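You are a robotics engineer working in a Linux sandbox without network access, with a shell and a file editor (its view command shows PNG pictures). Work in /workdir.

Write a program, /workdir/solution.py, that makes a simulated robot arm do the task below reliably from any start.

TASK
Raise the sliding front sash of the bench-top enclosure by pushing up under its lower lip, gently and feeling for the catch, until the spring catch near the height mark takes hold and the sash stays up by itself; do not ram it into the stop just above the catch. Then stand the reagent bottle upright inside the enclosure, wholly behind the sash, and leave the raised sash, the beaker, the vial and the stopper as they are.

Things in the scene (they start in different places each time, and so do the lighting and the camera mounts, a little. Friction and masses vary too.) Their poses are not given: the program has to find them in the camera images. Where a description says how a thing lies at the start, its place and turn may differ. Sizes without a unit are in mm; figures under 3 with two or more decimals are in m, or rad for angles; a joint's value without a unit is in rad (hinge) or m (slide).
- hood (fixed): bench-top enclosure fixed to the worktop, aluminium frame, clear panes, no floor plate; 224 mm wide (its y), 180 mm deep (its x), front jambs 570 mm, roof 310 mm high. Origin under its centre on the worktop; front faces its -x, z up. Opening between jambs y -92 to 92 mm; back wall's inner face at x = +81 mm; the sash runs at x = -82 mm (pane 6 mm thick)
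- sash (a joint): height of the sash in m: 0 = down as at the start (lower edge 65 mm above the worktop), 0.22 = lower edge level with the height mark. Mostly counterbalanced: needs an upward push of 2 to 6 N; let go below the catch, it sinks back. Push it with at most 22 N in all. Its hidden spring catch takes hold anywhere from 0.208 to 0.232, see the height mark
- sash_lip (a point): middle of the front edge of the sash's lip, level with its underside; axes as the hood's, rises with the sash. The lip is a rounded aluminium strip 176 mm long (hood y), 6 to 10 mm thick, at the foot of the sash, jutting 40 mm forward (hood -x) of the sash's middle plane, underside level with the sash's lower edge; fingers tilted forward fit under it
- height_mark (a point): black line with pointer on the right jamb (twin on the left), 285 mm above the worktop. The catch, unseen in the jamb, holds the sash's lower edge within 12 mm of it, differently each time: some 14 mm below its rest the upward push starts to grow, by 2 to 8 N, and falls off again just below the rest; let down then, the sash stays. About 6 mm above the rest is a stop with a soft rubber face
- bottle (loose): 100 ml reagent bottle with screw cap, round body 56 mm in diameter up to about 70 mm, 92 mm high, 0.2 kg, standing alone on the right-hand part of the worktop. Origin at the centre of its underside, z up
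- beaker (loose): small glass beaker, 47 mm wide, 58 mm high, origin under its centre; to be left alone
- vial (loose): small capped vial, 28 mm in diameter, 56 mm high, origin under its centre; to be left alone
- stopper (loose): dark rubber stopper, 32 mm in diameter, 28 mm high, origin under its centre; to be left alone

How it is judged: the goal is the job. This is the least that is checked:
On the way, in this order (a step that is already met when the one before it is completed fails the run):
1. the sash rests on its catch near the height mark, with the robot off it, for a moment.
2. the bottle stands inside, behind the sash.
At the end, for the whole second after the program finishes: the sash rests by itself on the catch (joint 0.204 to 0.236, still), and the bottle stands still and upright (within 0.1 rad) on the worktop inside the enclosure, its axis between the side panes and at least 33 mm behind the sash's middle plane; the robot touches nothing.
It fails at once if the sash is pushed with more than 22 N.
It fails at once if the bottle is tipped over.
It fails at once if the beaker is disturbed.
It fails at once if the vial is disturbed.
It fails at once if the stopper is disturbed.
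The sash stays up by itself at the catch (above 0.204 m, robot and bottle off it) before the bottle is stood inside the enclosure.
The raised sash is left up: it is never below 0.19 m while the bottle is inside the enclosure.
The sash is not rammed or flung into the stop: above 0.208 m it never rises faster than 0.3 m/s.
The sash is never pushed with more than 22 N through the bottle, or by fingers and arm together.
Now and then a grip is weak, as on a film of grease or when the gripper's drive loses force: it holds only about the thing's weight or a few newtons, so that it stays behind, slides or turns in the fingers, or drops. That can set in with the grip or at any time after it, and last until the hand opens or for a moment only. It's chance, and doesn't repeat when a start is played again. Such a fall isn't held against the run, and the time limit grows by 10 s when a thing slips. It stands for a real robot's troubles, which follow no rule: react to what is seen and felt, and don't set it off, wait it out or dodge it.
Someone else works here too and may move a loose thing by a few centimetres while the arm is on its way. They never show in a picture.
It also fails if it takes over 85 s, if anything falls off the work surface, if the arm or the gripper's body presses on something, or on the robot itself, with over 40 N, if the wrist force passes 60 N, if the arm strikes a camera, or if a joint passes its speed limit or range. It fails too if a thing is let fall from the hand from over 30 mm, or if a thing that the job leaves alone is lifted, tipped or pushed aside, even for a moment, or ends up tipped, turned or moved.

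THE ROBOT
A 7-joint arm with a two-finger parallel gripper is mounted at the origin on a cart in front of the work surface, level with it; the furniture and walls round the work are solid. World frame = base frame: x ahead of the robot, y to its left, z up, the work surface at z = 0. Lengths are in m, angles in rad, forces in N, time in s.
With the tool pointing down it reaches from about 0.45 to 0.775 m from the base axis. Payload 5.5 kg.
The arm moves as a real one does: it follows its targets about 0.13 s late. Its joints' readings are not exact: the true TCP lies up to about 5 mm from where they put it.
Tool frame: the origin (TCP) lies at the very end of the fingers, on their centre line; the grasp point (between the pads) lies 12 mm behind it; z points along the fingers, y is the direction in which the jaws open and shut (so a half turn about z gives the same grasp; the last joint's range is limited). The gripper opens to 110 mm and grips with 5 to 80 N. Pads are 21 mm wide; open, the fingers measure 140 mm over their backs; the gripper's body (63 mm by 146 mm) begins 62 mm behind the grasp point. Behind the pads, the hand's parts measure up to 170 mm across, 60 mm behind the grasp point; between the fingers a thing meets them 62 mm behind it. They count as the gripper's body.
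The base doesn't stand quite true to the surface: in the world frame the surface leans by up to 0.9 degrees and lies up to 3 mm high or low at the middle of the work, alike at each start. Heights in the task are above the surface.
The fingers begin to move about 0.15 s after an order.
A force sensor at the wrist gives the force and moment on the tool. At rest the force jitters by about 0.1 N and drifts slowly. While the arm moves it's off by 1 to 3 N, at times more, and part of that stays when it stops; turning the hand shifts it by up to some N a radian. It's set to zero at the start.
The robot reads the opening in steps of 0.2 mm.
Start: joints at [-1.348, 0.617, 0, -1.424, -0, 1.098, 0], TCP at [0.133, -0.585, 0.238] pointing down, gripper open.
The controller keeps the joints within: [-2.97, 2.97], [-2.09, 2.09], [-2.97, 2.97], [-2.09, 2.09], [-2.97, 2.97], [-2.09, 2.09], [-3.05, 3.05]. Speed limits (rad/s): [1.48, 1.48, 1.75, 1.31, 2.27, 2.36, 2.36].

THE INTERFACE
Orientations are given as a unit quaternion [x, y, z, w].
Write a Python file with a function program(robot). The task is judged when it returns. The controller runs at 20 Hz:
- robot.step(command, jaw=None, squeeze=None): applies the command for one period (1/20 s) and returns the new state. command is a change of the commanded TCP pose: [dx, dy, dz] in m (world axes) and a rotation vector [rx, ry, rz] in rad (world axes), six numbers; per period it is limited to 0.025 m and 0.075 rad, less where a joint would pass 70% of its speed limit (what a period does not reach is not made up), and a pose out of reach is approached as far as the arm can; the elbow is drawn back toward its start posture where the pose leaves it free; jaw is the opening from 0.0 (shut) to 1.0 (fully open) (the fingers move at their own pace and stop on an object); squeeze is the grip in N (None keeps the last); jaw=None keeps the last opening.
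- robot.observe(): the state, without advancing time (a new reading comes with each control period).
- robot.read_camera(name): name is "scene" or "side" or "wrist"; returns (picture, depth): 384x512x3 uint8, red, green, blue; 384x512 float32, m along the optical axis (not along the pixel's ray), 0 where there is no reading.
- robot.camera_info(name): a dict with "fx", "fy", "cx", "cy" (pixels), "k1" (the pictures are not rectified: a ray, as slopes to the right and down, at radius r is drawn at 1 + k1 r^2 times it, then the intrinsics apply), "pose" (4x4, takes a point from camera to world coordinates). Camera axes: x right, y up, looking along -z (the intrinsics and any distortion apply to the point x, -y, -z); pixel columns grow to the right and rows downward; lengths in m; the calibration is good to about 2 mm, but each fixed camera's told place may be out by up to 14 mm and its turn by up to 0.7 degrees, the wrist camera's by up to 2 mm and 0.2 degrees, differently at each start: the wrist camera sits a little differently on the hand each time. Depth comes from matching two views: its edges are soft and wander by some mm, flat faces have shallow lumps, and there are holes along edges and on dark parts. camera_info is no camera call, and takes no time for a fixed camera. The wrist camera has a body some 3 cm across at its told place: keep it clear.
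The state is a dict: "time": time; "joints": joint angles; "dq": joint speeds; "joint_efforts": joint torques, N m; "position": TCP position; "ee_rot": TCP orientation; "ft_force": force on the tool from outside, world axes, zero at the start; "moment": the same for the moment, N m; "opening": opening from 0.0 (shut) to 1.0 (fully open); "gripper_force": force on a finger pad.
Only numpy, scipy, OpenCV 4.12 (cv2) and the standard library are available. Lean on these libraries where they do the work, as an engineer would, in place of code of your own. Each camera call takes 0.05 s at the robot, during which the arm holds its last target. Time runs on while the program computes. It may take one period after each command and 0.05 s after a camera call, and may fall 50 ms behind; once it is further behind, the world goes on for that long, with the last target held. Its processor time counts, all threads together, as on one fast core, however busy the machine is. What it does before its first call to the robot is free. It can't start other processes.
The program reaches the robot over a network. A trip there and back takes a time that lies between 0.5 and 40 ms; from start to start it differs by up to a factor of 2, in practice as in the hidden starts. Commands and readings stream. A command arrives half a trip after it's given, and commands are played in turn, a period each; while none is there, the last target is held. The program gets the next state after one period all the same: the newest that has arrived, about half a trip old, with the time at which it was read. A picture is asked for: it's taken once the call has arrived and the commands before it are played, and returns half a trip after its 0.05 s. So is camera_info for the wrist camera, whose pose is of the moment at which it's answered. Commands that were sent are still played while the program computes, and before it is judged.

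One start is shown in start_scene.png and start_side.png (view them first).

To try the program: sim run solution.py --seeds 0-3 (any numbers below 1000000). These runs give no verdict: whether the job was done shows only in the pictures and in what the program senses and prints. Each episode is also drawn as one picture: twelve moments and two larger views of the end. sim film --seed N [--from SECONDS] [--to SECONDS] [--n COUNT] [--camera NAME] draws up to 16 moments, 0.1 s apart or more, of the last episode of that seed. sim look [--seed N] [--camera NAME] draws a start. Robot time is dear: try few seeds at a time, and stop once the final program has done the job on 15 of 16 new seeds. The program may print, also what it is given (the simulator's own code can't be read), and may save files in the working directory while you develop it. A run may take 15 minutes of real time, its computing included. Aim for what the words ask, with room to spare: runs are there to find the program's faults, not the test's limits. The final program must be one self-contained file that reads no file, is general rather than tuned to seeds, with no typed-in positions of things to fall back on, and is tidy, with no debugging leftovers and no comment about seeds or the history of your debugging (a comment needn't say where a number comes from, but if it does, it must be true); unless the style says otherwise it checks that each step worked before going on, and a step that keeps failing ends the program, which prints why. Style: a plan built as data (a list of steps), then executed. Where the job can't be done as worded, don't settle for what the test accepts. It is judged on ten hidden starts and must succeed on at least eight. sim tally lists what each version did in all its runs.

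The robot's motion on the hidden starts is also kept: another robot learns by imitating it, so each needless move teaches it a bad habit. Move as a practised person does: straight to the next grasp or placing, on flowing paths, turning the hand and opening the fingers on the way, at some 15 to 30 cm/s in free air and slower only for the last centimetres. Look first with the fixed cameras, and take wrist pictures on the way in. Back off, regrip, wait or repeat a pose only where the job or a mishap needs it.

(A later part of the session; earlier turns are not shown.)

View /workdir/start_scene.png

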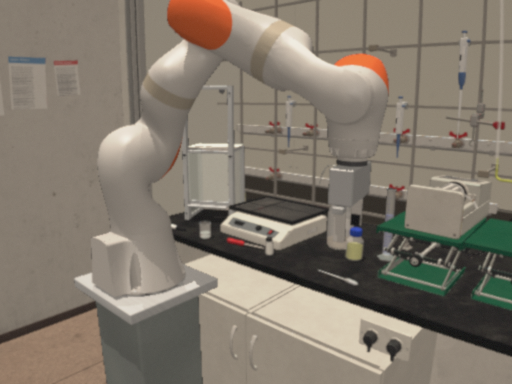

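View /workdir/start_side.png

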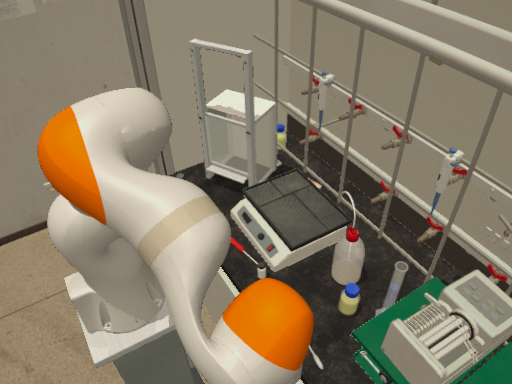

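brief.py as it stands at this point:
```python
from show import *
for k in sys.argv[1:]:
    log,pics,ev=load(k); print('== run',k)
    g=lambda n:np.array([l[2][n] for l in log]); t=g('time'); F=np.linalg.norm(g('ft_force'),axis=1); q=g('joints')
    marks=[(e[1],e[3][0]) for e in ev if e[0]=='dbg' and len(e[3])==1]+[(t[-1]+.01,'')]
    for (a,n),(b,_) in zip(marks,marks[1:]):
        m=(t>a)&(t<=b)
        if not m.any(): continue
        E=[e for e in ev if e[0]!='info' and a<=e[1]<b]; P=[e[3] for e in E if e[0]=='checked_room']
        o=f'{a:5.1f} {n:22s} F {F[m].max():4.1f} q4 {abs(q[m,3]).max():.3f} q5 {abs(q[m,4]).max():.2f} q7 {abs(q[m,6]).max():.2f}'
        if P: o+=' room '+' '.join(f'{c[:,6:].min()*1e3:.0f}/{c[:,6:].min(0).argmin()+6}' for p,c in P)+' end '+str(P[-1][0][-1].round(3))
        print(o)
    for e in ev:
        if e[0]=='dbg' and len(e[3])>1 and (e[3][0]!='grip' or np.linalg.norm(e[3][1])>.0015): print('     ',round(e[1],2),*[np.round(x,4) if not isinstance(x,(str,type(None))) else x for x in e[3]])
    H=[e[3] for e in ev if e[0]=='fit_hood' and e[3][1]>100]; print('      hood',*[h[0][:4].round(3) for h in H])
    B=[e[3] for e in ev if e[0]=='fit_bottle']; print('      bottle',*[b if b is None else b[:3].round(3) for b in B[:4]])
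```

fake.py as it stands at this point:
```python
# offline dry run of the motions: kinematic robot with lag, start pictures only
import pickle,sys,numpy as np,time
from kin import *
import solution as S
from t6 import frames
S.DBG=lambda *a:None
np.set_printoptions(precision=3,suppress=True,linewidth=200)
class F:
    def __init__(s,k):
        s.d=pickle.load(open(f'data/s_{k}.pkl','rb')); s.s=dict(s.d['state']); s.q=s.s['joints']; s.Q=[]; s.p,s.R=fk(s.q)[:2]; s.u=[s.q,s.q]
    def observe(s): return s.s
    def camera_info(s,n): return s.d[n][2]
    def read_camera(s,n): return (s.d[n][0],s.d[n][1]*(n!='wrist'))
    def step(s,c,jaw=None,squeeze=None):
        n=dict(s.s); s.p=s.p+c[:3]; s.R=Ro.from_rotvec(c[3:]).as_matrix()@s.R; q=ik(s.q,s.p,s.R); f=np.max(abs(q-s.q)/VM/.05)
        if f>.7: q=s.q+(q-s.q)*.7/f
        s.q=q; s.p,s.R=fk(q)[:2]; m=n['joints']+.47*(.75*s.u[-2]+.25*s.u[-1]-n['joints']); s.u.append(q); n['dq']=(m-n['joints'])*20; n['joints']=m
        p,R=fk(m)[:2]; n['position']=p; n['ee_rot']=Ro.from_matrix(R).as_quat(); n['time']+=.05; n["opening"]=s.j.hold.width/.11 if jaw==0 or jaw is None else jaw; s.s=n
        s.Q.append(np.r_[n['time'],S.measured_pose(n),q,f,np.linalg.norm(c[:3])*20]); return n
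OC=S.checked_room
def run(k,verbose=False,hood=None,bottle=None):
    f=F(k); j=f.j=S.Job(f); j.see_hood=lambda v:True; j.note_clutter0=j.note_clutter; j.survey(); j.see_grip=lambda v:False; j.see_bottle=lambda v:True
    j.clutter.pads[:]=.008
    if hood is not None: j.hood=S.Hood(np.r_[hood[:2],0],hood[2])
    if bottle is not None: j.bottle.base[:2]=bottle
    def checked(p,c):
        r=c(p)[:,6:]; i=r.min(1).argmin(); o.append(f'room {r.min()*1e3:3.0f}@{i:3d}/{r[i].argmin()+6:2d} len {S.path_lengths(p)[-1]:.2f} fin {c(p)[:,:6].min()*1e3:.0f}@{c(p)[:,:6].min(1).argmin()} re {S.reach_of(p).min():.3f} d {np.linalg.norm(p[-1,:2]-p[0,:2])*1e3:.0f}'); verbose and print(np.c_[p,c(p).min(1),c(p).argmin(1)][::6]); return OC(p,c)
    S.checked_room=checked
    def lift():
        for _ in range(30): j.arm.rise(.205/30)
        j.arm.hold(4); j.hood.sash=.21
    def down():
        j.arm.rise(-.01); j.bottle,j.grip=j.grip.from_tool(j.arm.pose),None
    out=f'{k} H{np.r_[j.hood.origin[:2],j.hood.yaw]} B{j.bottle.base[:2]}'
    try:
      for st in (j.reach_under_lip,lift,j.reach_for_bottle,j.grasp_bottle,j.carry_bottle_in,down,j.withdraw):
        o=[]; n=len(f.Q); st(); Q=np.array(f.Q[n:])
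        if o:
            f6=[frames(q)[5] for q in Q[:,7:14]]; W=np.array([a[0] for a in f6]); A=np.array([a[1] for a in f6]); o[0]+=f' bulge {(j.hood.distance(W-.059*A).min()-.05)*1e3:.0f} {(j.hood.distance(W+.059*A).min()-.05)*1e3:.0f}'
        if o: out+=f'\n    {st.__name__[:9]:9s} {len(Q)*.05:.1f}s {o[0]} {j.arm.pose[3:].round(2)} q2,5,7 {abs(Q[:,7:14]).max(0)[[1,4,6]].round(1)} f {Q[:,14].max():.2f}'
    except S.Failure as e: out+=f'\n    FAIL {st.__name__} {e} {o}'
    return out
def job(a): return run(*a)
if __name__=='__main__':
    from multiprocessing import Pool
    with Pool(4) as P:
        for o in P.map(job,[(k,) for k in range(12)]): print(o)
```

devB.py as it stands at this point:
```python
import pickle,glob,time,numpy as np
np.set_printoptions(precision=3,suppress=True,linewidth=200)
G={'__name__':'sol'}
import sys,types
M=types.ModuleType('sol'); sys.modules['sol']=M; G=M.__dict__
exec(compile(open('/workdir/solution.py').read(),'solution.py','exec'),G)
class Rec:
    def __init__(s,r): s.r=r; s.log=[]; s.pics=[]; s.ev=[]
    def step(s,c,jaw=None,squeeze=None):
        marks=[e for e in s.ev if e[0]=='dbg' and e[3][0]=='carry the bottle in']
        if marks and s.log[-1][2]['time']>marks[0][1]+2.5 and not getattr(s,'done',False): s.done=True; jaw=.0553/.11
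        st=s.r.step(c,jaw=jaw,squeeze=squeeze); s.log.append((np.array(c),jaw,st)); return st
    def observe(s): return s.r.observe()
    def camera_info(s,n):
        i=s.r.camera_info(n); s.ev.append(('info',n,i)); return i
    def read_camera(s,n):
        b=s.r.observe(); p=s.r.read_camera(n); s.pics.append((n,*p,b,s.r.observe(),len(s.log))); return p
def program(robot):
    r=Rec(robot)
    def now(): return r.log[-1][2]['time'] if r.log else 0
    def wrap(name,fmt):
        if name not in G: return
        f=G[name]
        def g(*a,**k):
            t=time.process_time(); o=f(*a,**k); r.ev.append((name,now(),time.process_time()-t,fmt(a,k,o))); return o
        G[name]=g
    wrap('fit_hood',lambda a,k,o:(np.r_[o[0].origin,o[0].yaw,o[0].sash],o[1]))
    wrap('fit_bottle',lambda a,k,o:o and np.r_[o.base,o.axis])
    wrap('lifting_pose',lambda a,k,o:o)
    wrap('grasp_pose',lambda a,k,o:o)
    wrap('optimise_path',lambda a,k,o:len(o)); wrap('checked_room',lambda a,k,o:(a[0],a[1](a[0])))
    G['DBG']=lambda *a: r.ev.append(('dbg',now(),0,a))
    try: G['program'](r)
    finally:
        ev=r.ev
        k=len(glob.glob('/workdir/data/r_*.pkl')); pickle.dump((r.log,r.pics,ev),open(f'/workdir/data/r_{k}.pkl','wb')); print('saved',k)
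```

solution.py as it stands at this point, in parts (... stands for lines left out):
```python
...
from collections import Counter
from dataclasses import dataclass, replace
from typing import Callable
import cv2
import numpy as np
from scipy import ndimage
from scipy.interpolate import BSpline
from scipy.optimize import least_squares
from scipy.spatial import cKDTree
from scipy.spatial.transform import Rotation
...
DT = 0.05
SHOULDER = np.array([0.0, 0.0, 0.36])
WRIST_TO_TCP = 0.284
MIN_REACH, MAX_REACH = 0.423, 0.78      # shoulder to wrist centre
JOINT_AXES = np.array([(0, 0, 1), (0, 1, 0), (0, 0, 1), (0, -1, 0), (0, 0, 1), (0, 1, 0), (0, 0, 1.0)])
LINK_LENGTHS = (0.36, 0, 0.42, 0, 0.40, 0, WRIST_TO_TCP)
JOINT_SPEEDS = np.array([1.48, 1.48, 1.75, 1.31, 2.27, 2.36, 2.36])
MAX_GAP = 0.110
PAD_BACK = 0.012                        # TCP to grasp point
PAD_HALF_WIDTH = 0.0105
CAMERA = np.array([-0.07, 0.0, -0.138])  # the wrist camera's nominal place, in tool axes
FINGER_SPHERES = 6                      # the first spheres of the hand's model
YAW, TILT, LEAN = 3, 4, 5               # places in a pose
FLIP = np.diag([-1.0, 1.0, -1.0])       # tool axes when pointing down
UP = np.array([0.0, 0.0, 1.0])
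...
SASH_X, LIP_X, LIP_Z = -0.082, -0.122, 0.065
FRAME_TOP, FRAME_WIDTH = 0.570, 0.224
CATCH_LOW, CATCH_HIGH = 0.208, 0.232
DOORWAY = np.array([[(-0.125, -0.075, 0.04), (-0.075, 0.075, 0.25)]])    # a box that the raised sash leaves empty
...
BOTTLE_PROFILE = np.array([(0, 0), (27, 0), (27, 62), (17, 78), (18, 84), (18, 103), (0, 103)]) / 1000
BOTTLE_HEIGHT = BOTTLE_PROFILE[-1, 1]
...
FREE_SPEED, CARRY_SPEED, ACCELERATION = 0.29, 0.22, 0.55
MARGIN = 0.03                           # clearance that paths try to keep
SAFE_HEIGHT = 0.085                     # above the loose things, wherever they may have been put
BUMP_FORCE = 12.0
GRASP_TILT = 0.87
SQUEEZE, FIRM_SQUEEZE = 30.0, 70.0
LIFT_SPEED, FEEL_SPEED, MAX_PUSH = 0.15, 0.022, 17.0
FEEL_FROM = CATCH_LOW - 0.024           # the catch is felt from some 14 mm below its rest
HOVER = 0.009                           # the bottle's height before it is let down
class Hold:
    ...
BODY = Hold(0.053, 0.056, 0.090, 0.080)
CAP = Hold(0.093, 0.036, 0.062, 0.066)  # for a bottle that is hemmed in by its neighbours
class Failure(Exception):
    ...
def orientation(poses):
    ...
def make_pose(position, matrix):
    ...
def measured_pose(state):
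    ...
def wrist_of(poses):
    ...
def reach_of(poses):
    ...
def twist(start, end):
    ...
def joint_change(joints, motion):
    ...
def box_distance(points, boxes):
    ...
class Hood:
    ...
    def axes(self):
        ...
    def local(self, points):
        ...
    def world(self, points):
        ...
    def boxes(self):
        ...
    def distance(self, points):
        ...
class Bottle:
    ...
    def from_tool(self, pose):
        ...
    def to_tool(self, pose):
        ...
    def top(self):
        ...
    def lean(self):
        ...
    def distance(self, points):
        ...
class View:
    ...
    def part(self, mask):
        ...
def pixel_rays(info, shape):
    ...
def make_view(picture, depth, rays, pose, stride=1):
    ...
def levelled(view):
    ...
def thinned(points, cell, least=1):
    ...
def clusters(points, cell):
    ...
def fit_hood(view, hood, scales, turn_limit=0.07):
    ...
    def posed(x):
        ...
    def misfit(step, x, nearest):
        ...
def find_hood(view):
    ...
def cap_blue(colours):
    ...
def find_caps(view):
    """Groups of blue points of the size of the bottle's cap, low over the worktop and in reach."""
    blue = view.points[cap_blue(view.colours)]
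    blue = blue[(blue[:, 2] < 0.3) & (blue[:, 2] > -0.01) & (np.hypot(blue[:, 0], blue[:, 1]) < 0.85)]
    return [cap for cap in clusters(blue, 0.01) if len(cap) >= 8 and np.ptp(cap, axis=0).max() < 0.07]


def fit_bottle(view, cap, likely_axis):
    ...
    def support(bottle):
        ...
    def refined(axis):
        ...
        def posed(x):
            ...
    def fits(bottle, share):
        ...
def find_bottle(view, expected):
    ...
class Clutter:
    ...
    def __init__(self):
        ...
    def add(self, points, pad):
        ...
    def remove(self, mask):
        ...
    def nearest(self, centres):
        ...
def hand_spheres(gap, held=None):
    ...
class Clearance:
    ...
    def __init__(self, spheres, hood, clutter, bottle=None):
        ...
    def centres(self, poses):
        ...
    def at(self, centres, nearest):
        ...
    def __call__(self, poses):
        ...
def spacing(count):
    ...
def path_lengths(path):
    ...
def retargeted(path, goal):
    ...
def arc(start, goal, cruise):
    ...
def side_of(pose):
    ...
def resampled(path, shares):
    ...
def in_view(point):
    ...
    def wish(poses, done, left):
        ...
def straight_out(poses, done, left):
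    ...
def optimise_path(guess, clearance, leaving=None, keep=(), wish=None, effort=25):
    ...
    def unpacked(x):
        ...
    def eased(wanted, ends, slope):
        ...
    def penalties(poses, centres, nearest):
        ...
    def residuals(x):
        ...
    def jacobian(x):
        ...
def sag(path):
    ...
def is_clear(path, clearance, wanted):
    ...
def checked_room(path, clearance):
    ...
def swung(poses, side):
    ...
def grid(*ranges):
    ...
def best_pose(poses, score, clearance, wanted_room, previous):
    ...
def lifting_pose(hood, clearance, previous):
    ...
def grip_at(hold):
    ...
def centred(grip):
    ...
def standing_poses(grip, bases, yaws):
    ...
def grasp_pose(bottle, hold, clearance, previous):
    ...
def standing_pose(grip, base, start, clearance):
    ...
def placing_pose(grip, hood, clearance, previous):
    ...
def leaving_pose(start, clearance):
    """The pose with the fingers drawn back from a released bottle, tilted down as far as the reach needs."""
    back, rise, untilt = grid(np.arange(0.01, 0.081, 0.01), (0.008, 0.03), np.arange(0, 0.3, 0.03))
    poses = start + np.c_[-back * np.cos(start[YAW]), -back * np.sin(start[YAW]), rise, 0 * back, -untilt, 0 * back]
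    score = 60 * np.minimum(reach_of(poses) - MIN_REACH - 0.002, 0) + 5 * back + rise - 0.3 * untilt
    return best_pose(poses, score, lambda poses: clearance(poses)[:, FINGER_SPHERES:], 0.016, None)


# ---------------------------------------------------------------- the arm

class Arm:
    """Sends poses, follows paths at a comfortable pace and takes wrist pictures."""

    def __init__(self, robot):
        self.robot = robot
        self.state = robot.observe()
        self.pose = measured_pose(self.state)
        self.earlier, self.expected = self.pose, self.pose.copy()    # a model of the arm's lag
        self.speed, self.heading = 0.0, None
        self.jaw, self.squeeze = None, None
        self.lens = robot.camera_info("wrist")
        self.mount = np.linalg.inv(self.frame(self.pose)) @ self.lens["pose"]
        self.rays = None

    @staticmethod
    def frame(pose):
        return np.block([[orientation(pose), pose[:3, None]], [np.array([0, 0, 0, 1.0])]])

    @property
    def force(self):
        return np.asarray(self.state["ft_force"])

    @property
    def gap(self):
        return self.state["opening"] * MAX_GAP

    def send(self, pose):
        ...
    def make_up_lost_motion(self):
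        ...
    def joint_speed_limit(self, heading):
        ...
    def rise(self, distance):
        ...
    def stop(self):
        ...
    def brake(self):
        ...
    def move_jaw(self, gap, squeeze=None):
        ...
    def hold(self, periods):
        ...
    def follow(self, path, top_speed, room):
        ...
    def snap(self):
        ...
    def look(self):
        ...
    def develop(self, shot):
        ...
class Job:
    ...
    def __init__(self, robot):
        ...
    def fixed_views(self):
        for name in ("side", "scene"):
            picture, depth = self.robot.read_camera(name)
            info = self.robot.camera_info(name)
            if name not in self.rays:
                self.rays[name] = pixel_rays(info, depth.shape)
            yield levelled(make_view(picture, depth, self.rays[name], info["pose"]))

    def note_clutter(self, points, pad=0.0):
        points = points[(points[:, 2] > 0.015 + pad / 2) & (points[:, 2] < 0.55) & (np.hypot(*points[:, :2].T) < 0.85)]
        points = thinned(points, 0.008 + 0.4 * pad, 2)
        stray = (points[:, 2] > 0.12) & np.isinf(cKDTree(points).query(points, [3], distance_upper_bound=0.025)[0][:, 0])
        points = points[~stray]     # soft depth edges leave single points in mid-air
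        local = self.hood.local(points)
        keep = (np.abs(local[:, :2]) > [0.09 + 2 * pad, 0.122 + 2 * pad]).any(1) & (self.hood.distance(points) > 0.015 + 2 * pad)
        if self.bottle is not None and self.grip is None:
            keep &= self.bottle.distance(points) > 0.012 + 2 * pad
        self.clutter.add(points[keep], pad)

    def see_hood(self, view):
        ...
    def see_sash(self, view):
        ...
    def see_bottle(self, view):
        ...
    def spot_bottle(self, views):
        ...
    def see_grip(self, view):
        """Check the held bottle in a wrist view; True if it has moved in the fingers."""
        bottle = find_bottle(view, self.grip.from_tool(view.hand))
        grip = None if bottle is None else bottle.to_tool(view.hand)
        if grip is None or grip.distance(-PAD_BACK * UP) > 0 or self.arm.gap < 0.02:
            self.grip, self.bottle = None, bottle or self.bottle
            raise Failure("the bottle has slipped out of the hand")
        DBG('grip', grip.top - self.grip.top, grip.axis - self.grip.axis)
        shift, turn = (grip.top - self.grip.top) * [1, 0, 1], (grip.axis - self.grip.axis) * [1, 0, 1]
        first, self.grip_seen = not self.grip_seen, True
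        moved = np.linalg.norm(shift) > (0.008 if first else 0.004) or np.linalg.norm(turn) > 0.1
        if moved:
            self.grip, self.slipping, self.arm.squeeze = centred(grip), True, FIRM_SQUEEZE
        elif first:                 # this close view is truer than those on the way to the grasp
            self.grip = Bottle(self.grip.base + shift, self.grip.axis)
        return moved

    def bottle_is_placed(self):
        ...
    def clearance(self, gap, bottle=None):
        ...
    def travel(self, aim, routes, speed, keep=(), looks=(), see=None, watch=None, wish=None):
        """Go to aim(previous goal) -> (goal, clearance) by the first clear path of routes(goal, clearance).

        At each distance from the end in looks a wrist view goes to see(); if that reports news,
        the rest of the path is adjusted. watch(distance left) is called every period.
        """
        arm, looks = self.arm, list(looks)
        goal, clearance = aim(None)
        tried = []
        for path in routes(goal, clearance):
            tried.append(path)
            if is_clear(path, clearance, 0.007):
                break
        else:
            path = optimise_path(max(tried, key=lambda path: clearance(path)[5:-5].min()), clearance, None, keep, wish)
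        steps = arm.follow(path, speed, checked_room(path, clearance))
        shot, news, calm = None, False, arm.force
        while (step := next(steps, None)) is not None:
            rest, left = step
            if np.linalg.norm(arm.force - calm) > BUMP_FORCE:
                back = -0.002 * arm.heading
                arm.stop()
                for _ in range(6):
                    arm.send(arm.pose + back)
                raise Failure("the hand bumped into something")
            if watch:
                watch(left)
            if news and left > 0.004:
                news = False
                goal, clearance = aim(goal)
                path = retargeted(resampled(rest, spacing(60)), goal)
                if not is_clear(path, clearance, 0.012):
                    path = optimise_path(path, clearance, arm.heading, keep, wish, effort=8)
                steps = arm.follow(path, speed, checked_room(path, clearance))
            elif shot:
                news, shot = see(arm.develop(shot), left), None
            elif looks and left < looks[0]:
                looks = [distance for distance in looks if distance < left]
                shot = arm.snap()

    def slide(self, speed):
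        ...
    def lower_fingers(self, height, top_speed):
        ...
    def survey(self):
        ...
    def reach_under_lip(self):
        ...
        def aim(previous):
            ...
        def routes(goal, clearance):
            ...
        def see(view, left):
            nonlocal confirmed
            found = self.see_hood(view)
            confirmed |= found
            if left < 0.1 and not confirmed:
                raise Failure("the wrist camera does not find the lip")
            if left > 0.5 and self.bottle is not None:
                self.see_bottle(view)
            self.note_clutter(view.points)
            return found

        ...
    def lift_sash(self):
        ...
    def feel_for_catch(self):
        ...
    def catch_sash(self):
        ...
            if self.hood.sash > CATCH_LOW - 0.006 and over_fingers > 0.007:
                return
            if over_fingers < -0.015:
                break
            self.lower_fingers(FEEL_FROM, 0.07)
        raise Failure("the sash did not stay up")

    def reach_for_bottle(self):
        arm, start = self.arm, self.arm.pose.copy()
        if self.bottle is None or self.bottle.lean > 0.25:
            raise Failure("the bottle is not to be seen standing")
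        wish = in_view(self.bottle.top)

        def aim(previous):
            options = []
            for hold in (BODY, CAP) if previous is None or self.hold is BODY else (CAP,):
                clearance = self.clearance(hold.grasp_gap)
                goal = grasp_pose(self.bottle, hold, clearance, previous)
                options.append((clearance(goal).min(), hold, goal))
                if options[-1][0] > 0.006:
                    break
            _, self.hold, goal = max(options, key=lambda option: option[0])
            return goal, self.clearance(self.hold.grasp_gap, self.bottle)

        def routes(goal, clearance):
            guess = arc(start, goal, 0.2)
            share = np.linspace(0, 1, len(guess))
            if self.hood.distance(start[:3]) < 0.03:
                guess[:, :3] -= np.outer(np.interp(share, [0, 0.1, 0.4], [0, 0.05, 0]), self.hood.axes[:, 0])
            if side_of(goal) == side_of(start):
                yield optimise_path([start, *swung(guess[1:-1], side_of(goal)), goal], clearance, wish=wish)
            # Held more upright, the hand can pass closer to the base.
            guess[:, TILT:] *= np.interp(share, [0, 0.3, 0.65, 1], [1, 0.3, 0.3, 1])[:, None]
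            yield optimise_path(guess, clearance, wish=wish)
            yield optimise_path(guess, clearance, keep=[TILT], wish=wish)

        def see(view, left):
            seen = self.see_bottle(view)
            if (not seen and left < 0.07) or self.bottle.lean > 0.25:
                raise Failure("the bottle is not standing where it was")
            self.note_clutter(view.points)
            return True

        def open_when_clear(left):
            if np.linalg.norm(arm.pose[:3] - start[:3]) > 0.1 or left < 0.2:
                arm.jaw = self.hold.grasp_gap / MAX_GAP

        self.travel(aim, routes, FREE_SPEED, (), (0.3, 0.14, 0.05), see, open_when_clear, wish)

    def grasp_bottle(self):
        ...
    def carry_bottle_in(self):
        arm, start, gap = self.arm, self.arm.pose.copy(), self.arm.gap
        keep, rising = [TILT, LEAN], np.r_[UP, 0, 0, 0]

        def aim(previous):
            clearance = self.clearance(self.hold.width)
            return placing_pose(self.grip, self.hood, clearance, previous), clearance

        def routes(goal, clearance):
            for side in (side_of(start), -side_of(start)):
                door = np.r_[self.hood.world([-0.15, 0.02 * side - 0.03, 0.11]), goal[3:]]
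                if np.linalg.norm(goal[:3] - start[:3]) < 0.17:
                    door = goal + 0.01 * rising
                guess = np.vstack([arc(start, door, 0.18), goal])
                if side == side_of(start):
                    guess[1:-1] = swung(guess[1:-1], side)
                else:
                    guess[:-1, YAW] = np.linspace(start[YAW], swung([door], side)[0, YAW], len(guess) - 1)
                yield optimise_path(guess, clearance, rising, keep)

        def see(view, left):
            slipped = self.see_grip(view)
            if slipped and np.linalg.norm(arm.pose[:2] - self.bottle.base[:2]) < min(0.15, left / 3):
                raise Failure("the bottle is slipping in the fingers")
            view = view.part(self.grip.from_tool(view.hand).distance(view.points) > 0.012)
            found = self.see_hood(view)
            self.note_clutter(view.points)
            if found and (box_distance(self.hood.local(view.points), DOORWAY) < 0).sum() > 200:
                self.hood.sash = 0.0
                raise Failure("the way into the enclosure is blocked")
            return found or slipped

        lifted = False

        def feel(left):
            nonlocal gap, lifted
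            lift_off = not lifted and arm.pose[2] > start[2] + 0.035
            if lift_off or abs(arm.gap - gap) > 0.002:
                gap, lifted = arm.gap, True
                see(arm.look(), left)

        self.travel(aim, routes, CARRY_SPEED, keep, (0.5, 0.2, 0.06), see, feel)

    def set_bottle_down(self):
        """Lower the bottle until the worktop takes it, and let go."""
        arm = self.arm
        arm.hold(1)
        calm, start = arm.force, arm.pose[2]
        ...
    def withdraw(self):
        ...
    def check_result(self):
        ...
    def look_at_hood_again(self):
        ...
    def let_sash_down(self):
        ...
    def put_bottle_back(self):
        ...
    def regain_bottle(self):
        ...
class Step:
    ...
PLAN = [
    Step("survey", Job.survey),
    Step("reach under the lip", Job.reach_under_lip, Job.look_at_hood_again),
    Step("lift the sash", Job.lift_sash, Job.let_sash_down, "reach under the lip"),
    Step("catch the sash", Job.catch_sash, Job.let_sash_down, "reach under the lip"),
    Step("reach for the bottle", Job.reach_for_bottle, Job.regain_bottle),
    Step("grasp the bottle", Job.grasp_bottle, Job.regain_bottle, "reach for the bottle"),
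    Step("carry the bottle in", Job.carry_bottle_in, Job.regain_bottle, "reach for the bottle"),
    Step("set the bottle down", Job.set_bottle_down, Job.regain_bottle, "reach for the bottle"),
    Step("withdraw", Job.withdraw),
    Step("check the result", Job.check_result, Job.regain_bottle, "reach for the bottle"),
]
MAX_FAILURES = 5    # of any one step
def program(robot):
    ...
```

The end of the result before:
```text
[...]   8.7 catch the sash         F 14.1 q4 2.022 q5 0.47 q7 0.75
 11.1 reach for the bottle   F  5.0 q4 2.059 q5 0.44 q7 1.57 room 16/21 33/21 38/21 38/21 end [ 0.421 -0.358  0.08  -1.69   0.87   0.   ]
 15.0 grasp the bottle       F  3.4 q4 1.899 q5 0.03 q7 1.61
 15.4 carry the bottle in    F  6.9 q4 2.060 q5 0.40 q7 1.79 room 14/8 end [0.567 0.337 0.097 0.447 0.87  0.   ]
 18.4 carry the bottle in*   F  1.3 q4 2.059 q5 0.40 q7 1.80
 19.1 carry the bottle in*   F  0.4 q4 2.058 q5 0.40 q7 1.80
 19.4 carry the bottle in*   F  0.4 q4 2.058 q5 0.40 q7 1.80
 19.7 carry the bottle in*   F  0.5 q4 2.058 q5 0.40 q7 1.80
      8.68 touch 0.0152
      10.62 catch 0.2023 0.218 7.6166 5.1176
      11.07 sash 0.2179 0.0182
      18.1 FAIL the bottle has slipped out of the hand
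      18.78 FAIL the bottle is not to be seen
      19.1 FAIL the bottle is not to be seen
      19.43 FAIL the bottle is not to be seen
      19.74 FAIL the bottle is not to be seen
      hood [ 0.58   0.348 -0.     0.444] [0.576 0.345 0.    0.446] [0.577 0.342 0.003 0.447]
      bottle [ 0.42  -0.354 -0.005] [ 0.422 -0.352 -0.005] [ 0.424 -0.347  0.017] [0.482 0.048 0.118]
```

```bash
cd /workdir && python3 show.py 36 14 26 | sed -n '/grasp the/,$p' | head -40; python3 show.py 37 | sed -n '/reach for the/,$p' | head -30; python3 show.py 36 14 26 >/dev/null
```

View /workdir/a.png

View /workdir/pics/film_71_28.png

View /workdir/pics/film_72_29.png

```text
14.72 dbg cpu 0.000 ('grasp the bottle',)
15.07 dbg cpu 0.000 ('carry the bottle in',)
15.07 path cpu 0.016 len 1.036 room 0.0147@113/11 reach 0.4227 [0.6149 0.3642 0.0579 0.3571 0.87   0.    ]
15.48 fit_bottle cpu 0.012 [ 0.5571 -0.391  -0.0024 -0.0402 -0.0252  0.9989]
15.48 dbg cpu 0.000 ('grip', array([0.0057, 0.0001, 0.0037]), array([ 0.0294, -0.0172, -0.033 ]))
15.48 fit_hood cpu 0.000 (array([0.6213, 0.3666, 0.0036, 0.3571, 0.2296]), 0)
18.07 dbg cpu 0.000 ('FAIL', 'the bottle has slipped out of the hand')
18.27 dbg cpu 0.000 ('carry the bottle in*',)
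18.52 dbg cpu 0.000 ('reach for the bottle',)
18.52 path cpu 0.016 len 0.591 room 0.0144@117/3 reach 0.4229 [ 0.5493 -0.3958  0.0453 -0.723   0.87    0.    ]
20.22 path cpu 0.004 len 0.270 room 0.0144@57/3 reach 0.4307 [ 0.5493 -0.3958  0.0453 -0.723   0.87    0.    ]
20.78 fit_bottle cpu 0.024 [ 0.5563 -0.3942 -0.0027 -0.0325 -0.0103  0.9994]
20.83 path cpu 0.008 len 0.119 room 0.0145@54/0 reach 0.4308 [ 0.5601 -0.4009  0.0425 -0.6706  0.87    0.    ]
21.30 fit_bottle cpu 0.020 [ 0.5581 -0.3938 -0.0029 -0.0386 -0.0059  0.9992]
21.35 path cpu 0.008 len 0.028 room 0.0144@41/3 reach 0.4711 [ 0.5613 -0.4001  0.0423 -0.6686  0.87    0.    ]
21.75 dbg cpu 0.000 ('grasp the bottle',)
22.10 dbg cpu 0.000 ('carry the bottle in',)
22.10 path cpu 0.016 len 1.012 room 0.0154@113/8 reach 0.4224 [0.6149 0.3642 0.0579 0.3571 0.87   0.    ]
22.53 fit_bottle cpu 0.016 [ 0.5557 -0.3908  0.0176 -0.036  -0.0157  0.9992]
22.53 dbg cpu 0.000 ('grip', array([ 0.    , -0.0004, -0.0014]), array([ 0.0132, -0.0344, -0.0145]))
22.53 fit_hood cpu 0.000 (array([0.6213, 0.3666, 0.0036, 0.3571, 0.2296]), 0)
25.67 dbg cpu 0.000 ('FAIL', 'the bottle has slipped out of the hand')
25.82 dbg cpu 0.000 ('carry the bottle in*',)
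26.07 fit_bottle cpu 0.024 [ 0.5995 -0.0037  0.1428 -0.046  -0.0423  0.998 ]
26.63 dbg cpu 0.000 ('reach for the bottle',)
26.63 path cpu 0.020 len 0.282 room 0.0044@119/3 reach 0.4228 [ 0.5771  0.1105  0.113  -0.6986  0.87    0.    ]
27.23 path cpu 0.024 len 0.274 room 0.0044@59/3 reach 0.4228 [ 0.5771  0.1105  0.113  -0.6986  0.87    0.    ]
28.25 path cpu 0.016 len 0.110 room 0.0054@59/3 reach 0.4229 [ 0.5771  0.1105  0.113  -0.6986  0.87    0.    ]
28.76 fit_bottle cpu 0.120 None
28.76 dbg cpu 0.000 ('FAIL', 'the bottle is not standing where it was')
28.91 dbg cpu 0.000 ('reach for the bottle*',)
28.96 fit_bottle cpu 0.108 None
28.96 dbg cpu 0.000 ('reach for the bottle',)
28.96 path cpu 0.024 len 0.093 room 0.0015@119/0 reach 0.4329 [ 0.586   0.1141  0.1142 -0.6956  0.87    0.    ]
29.64 fit_bottle cpu 0.060 None
29.69 dbg cpu 0.000 ('FAIL', 'there is no clear path in reach')
29.79 dbg cpu 0.000 ('reach for the bottle*',)
29.84 fit_bottle cpu 0.108 None
29.84 dbg cpu 0.000 ('reach for the bottle',)
29.84 path cpu 0.016 len 0.072 room 0.0052@119/0 reach 0.4329 [ 0.5803  0.1088  0.1141 -0.7025  0.87    0.    ]
11.07 dbg cpu 0.000 ('reach for the bottle',)
11.07 path cpu 0.024 len 0.847 room 0.0121@0/3 reach 0.4228 [ 0.4189 -0.3812  0.0453 -1.6257  0.87    0.    ]
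13.66 path cpu 0.012 len 0.248 room 0.0093@57/3 reach 0.4230 [ 0.418  -0.3811  0.0853 -1.7257  0.87    0.    ]
14.19 fit_bottle cpu 0.016 [ 0.4203 -0.3545 -0.0047 -0.0096  0.0304  0.9995]
14.24 path cpu 0.012 len 0.091 room 0.0094@55/3 reach 0.4383 [ 0.4181 -0.3604  0.0805 -1.6974  0.87    0.    ]
14.57 fit_bottle cpu 0.028 [ 0.4224 -0.3524 -0.0048  0.0006  0.0333  0.9994]
14.62 path cpu 0.012 len 0.029 room 0.0089@32/3 reach 0.4607 [ 0.4214 -0.358   0.0804 -1.6903  0.87    0.    ]
15.02 dbg cpu 0.000 ('grasp the bottle',)
15.37 dbg cpu 0.000 ('carry the bottle in',)
15.37 path cpu 0.016 len 0.976 room 0.0144@114/8 reach 0.4225 [0.5666 0.337  0.0969 0.4471 0.87   0.    ]
15.89 fit_bottle cpu 0.020 [ 0.4235 -0.347   0.0171  0.0065  0.0151  0.9999]
15.89 dbg cpu 0.000 ('grip', array([-0.0006,  0.0003, -0.0011]), array([ 0.0102,  0.0043, -0.0119]))
15.89 fit_hood cpu 0.000 (array([0.5772, 0.3422, 0.0026, 0.4471, 0.2179]), 0)
18.10 fit_bottle cpu 0.016 [ 0.4817  0.048   0.1182  0.0127 -0.0142  0.9998]
18.10 dbg cpu 0.000 ('FAIL', 'the bottle has slipped out of the hand')
18.38 dbg cpu 0.000 ('carry the bottle in*',)
18.78 dbg cpu 0.000 ('FAIL', 'the bottle is not to be seen')
19.05 dbg cpu 0.000 ('carry the bottle in*',)
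19.10 dbg cpu 0.000 ('FAIL', 'the bottle is not to be seen')
19.38 dbg cpu 0.000 ('carry the bottle in*',)
19.43 dbg cpu 0.000 ('FAIL', 'the bottle is not to be seen')
19.69 dbg cpu 0.000 ('carry the bottle in*',)
19.74 dbg cpu 0.000 ('FAIL', 'the bottle is not to be seen')
```

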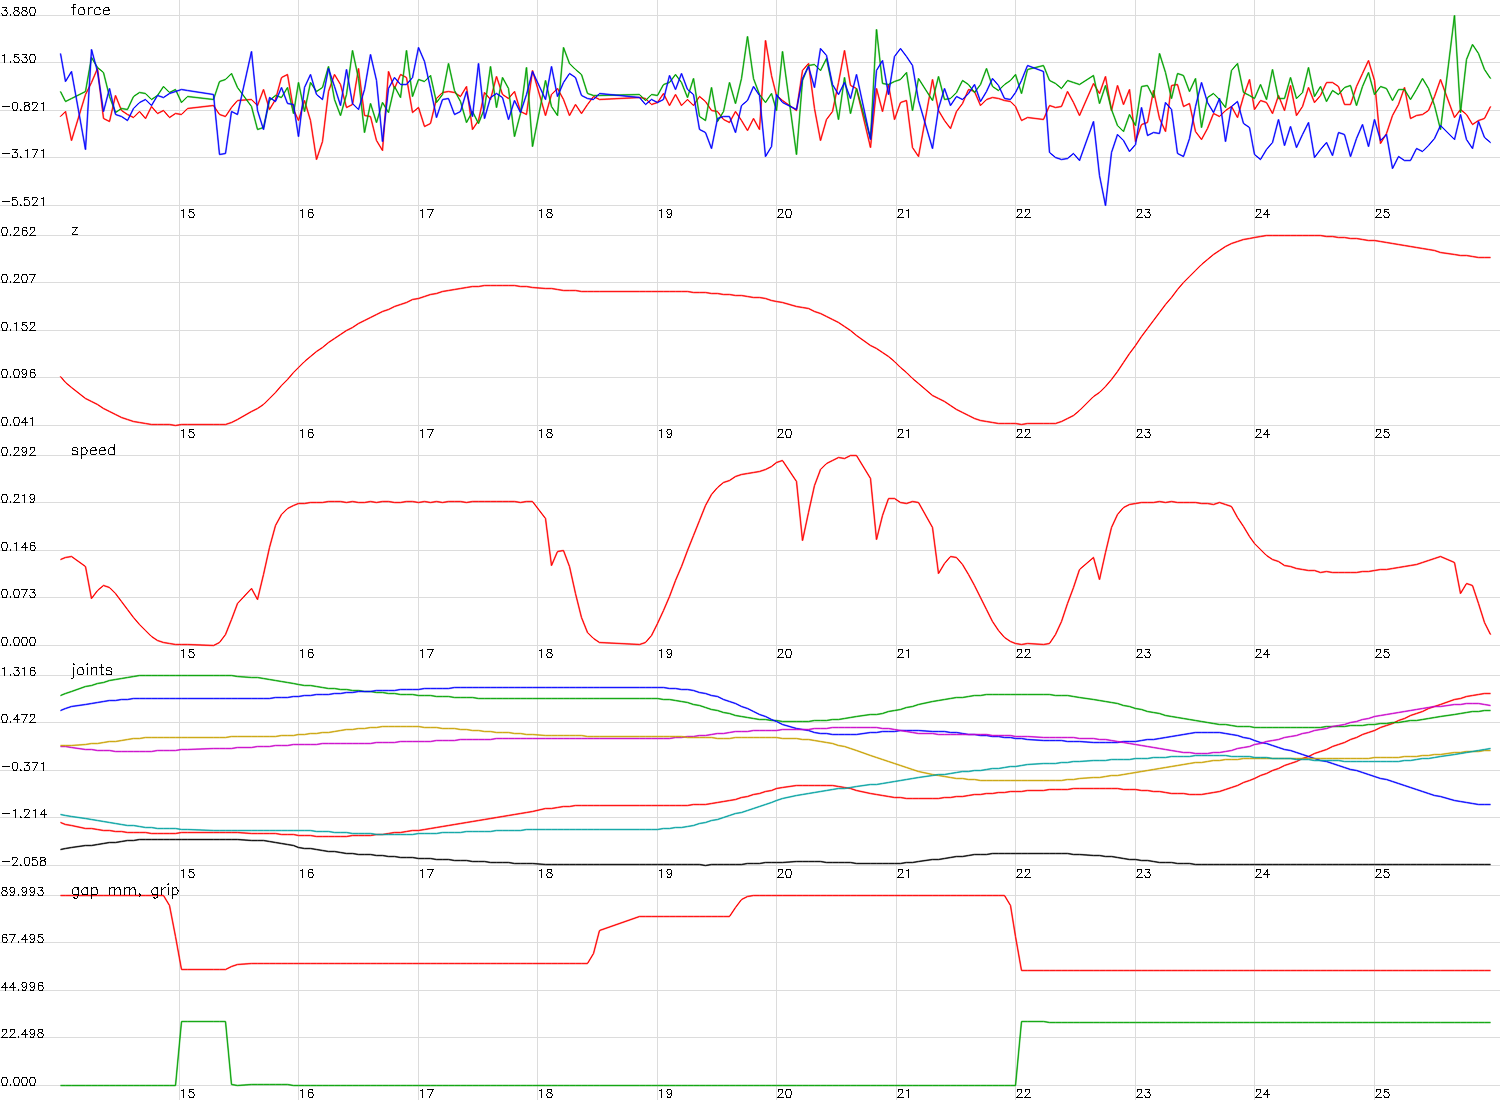

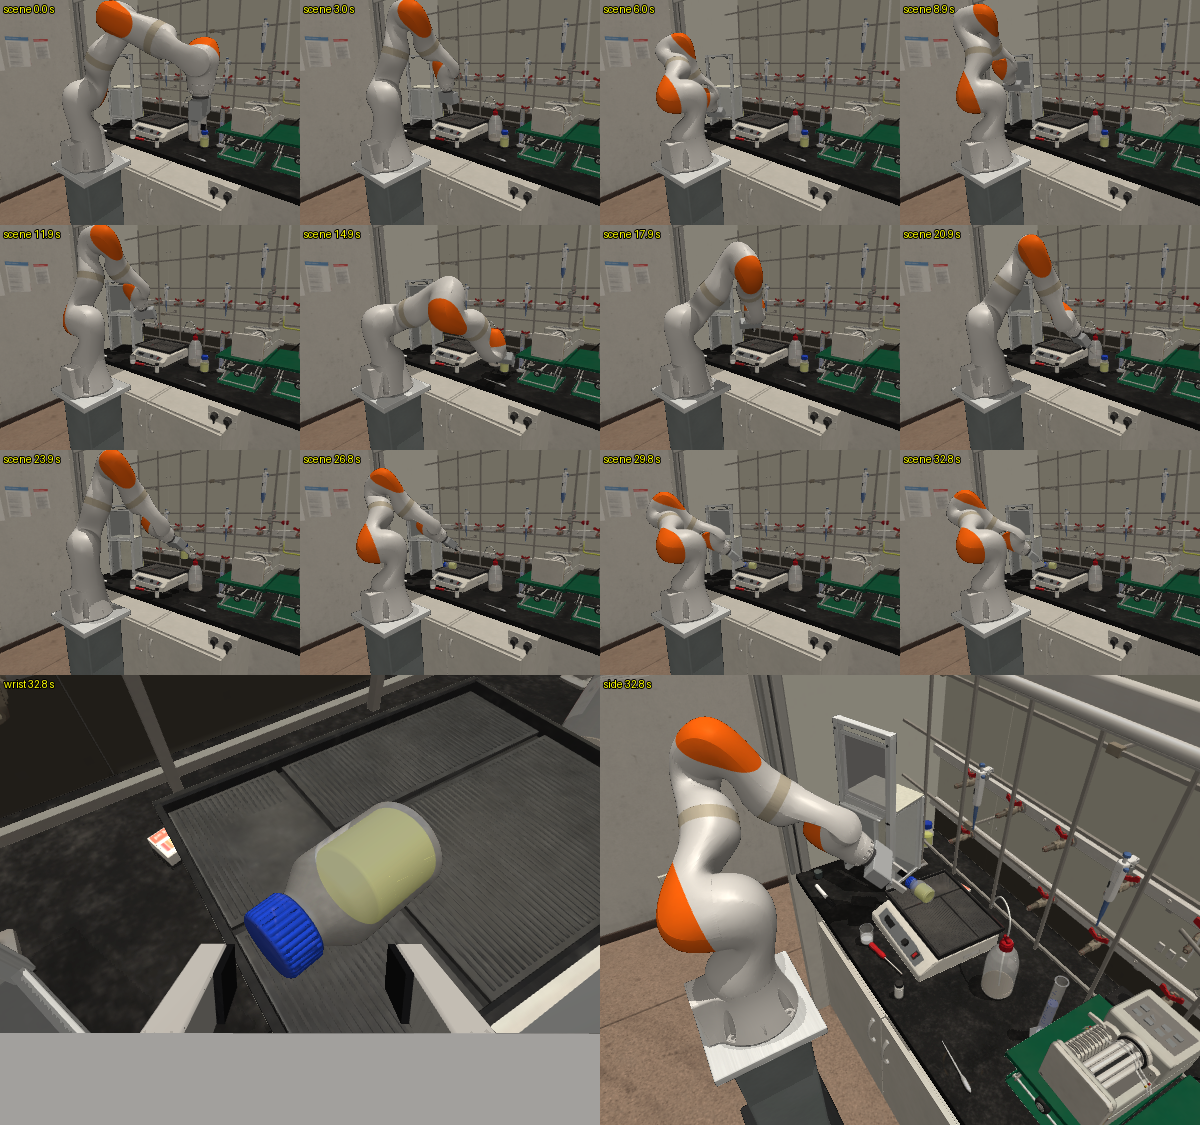

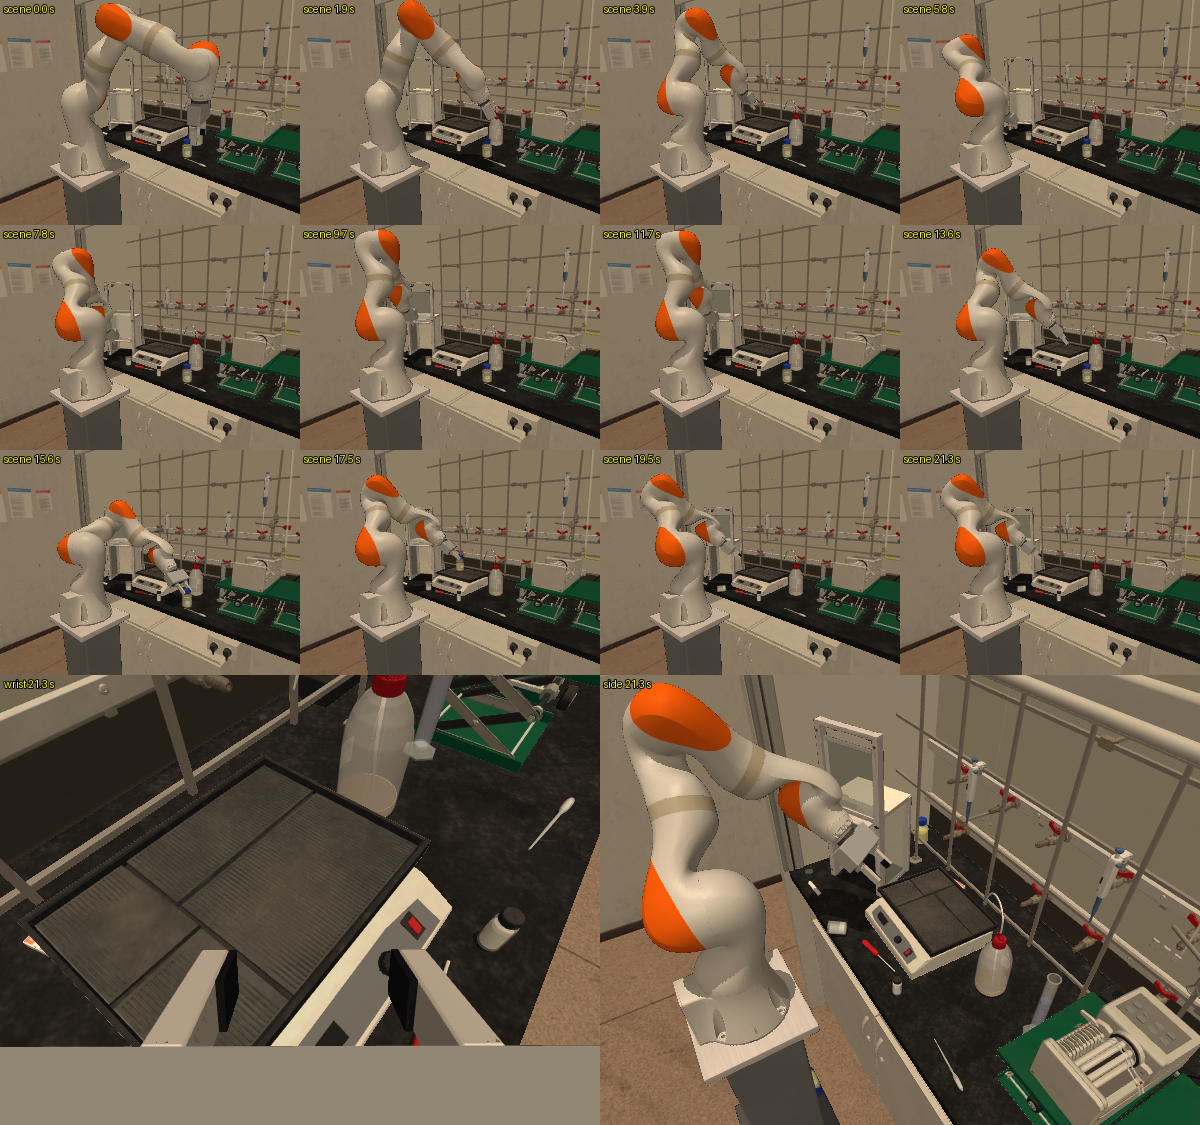

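```bash
cd /workdir && python3 - <<'E'
def sub(s,a,b,n=1):
    assert s.count(a)==n,(s.count(a),a); return s.replace(a,b)
s=open('base.py').read()
s=sub(s,"(blue[:, 2] < 0.3) &","(blue[:, 2] < 0.45) &")
s=sub(s,'''    @property
    def gap(self):''','''    @property
    def pad_force(self):
        return self.state["gripper_force"]

    @property
    def gap(self):''')
open('base.py','w').write(s)
s=open('job.py').read()
s=sub(s,'''        if grip is None or grip.distance(-PAD_BACK * UP) > 0 or self.arm.gap < 0.02:
            self.grip, self.bottle = None, bottle or self.bottle
            raise Failure("the bottle has slipped out of the hand")
''','''        seen_in_hand = grip is not None and grip.distance(-PAD_BACK * UP) < 0
        if self.arm.gap < 0.02 or (self.arm.pad_force < 0.3 and not seen_in_hand):
            self.grip, self.bottle = None, bottle or self.bottle
            raise Failure("the bottle has slipped out of the hand")
        if not seen_in_hand:
            return False            # the pads still feel it
''')
s=sub(s,"    def note_clutter(self, points, pad=0.0):\n",'    def note_clutter(self, points, pad=0.0, bottle_doubt=0.0):\n')
s=sub(s,"self.bottle.distance(points) > 0.012 + 2 * pad\n","self.bottle.distance(points) > 0.012 + 2 * pad + bottle_doubt\n")
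s=sub(s,"""            if left > 0.5 and self.bottle is not None:
                self.see_bottle(view)
            self.note_clutter(view.points)
""","""            seen = left > 0.5 and self.bottle is not None and self.see_bottle(view)
            self.note_clutter(view.points, bottle_doubt=0.0 if seen else 0.04)
""")
a=s.index("            options = []\n"); b=s.index("            return goal, self.clearance(self.hold.grasp_gap")
s=s[:a]+"            goal = grasp_pose(self.bottle, self.hold, self.clearance(self.hold.grasp_gap), previous)\n"+s[b:]
s=sub(s,"""        wish = in_view(self.bottle.top)
""","""        self.choose_hold()
        wish = in_view(self.bottle.top)
""")
s=sub(s,"""            self.note_clutter(view.points)
            return True
""","""            self.note_clutter(view.points, bottle_doubt=0.0 if seen else 0.04)
            return True
""")
s=sub(s,"""    def reach_for_bottle(self):
""",'''    def choose_hold(self):
        """Take the bottle by its body, unless only its cap leaves room for the hand."""
        def room(hold):
            clearance = self.clearance(hold.grasp_gap)
            return clearance(grasp_pose(self.bottle, hold, clearance, None)).min()

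        self.hold = CAP if room(BODY) < 0.005 and room(CAP) > room(BODY) else BODY

    def reach_for_bottle(self):
''')
a=s.index("        lifted = False\n"); b=s.index("        self.travel(aim, routes, CARRY_SPEED, keep, (0.5")
s=s[:a]+'''        def feel(left):
            """Look at the grip once the bottle should be off the worktop, and whenever the fingers give."""
            nonlocal lifted, gap, pad_force
            lift_off = not lifted and arm.pose[2] > start[2] + 0.035
            if lift_off or abs(arm.gap - gap) > 0.002 or arm.pad_force < 0.5 * pad_force:
                lifted, gap, pad_force = lifted or lift_off, arm.gap, arm.pad_force
                return see(arm.look(), left)

'''+s[b:]
s=sub(s,"        arm, start, gap = self.arm, self.arm.pose.copy(), self.arm.gap\n","        arm, start = self.arm, self.arm.pose.copy()\n        lifted, gap, pad_force = False, arm.gap, arm.pad_force\n")
s=sub(s,"""            if watch:
                watch(left)
""","""            if watch and watch(left):
                news = True
""")
s=sub(s,"watch(distance left) is called every period.","watch(distance left) is called every period and may report news too.")
open('job.py','w').write(s)
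E
cat base.py job.py > solution.py; sed -i 's/n\["opening"\]=/n["gripper_force"]=30.; n["opening"]=/' fake.py
sed -i 's/s.done=True; jaw=.0553\/.11/s.done=True; jaw=.0548\/.11/' devB.py
sim run devA.py --seeds 28; sim run devB.py --seeds 29; python3 brief.py 38 39
```

```text
seed 28: ran (30.92 s, 1.05 s of it while the program computed)
  peaks (forces smoothed over 0.04 s; joint_speed as a share of its limit): {'wrist_N': 15.33, 'joint_speed': 0.58}
  printed:
    carry the bottle in: the bottle is slipping in the fingers
    Done: the sash is on its catch and the bottle stands inside.
    saved 38
seed 28 drawn, picture: /workdir/pics/film_73_28.png
1 run
seed 29: ran (24.07 s, 0.53 s of it while the program computed)
  peaks (forces smoothed over 0.04 s; joint_speed as a share of its limit): {'wrist_N': 13.61, 'joint_speed': 0.57}
  printed:
    Done: the sash is on its catch and the bottle stands inside.
    saved 39
seed 29 drawn, picture: /workdir/pics/film_74_29.png
1 run
== run 38
  0.0 reach under the lip    F  4.2 q4 2.055 q5 0.60 q7 0.86 room 32/6 32/6 32/6 end [0.515 0.327 0.036 0.359 0.724 0.   ]
  5.2 lift the sash          F  8.7 q4 2.045 q5 0.27 q7 0.77
  7.1 catch the sash         F 12.1 q4 2.027 q5 0.27 q7 0.60
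 10.0 reach for the bottle   F  4.1 q4 2.058 q5 0.26 q7 1.49 room 18/10 18/10 18/15 18/14 end [ 0.563 -0.392  0.041  0.232  0.87   0.   ]
 14.8 grasp the bottle       F  1.9 q4 1.571 q5 0.07 q7 1.53
 15.2 carry the bottle in    F  3.4 q4 1.598 q5 0.13 q7 1.54 room 15/11 end [0.615 0.365 0.058 0.359 0.87  0.   ]
 15.8 carry the bottle in*   F  1.7 q4 1.618 q5 0.24 q7 1.59 room 13/16 end [ 0.561 -0.393  0.07   0.182  0.849  0.   ]
 18.2 reach for the bottle   F  2.6 q4 1.938 q5 0.62 q7 1.59 room 16/11 17/11 16/11 16/11 end [ 0.561 -0.399  0.043 -0.667  0.87   0.   ]
 20.9 grasp the bottle       F  1.2 q4 1.862 q5 0.27 q7 0.37
 21.3 carry the bottle in    F  5.5 q4 2.064 q5 0.99 q7 0.57 room 15/11 15/11 15/11 15/11 end [0.617 0.364 0.06  0.352 0.87  0.   ]
 27.5 set the bottle down    F 17.3 q4 1.782 q5 0.47 q7 0.31
 28.6 withdraw               F  2.5 q4 2.007 q5 0.36 q7 0.07 room 17/14 end [0.542 0.336 0.081 0.352 0.87  0.   ]
 29.5 check the result       F  1.0 q4 2.010 q5 0.32 q7 0.05
      7.09 touch 0.0106
      9.54 catch 0.2135 0.2306 7.9017 4.289
      9.99 sash 0.2296 0.0168
      15.51 grip [0.0032 0.0002 0.0012] [ 0.0287 -0.0147 -0.0325]
      15.62 grip [0.0052 0.     0.005 ] [ 0.0226 -0.0082 -0.0259]
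      15.62 FAIL the bottle is slipping in the fingers
      15.84 grip [0.006  0.0021 0.0082] [-0.008   0.0482  0.0107]
      17.76 down -0.0141 [-0.3136  0.0542 -0.0711]
      17.76 grip [-0.0031  0.0007 -0.0055] [ 0.0208 -0.0146 -0.0228]
      28.3 down -0.0089 [-5.2848 -2.1818 10.9533]
      29.55 final [-0.0181 -0.0002  0.0003]
      hood [0.618 0.369 0.001 0.353] [0.622 0.368 0.003 0.352] [0.621 0.367 0.004 0.359] [0.62  0.365 0.003 0.344] [0.622 0.366 0.005 0.36 ] [0.623 0.366 0.006 0.352]
      bottle [ 0.558 -0.392 -0.004] [ 0.558 -0.392 -0.004] [ 0.557 -0.391 -0.003] [ 0.556 -0.391 -0.003]
== run 39
  0.0 reach under the lip    F  4.3 q4 2.060 q5 0.46 q7 1.34 room 18/11 20/26 20/26 end [0.453 0.338 0.029 0.447 0.556 0.07 ]
  6.5 lift the sash          F 12.6 q4 2.053 q5 0.54 q7 1.01
  8.4 catch the sash         F 14.4 q4 2.021 q5 0.49 q7 0.77
 10.9 reach for the bottle   F  4.5 q4 2.058 q5 0.46 q7 1.58 room 20/21 20/21 20/21 20/21 end [ 0.423 -0.358  0.04  -1.589  0.87   0.   ]
 14.9 grasp the bottle       F  2.3 q4 1.927 q5 0.02 q7 1.60
 15.2 carry the bottle in    F  6.2 q4 2.059 q5 0.47 q7 1.83 room 14/8 14/8 15/8 end [0.574 0.34  0.057 0.456 0.87  0.   ]
 20.7 set the bottle down    F  6.6 q4 1.934 q5 0.46 q7 1.29
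 21.7 withdraw               F  3.0 q4 2.034 q5 0.58 q7 0.99 room 17/14 end [0.502 0.305 0.079 0.456 0.6   0.   ]
 22.6 check the result       F  2.2 q4 2.035 q5 0.59 q7 0.85
      8.43 touch 0.0151
      10.43 catch 0.2023 0.2189 7.3661 5.267
      10.88 sash 0.2179 0.0173
      15.74 grip [-0.0008  0.0002 -0.0013] [ 0.0137 -0.0004 -0.016 ]
      21.39 down -0.008 [-2.1424 -0.7475  8.8063]
      22.69 final [-0.0182 -0.      0.0016]
      hood [ 0.58   0.348 -0.     0.444] [ 0.576  0.344 -0.     0.443] [0.577 0.342 0.003 0.447] [0.579 0.342 0.003 0.443] [0.579 0.343 0.004 0.456]
      bottle [ 0.42  -0.355 -0.006] [ 0.422 -0.352 -0.005] [ 0.424 -0.348  0.017] [0.506 0.004 0.151]
```

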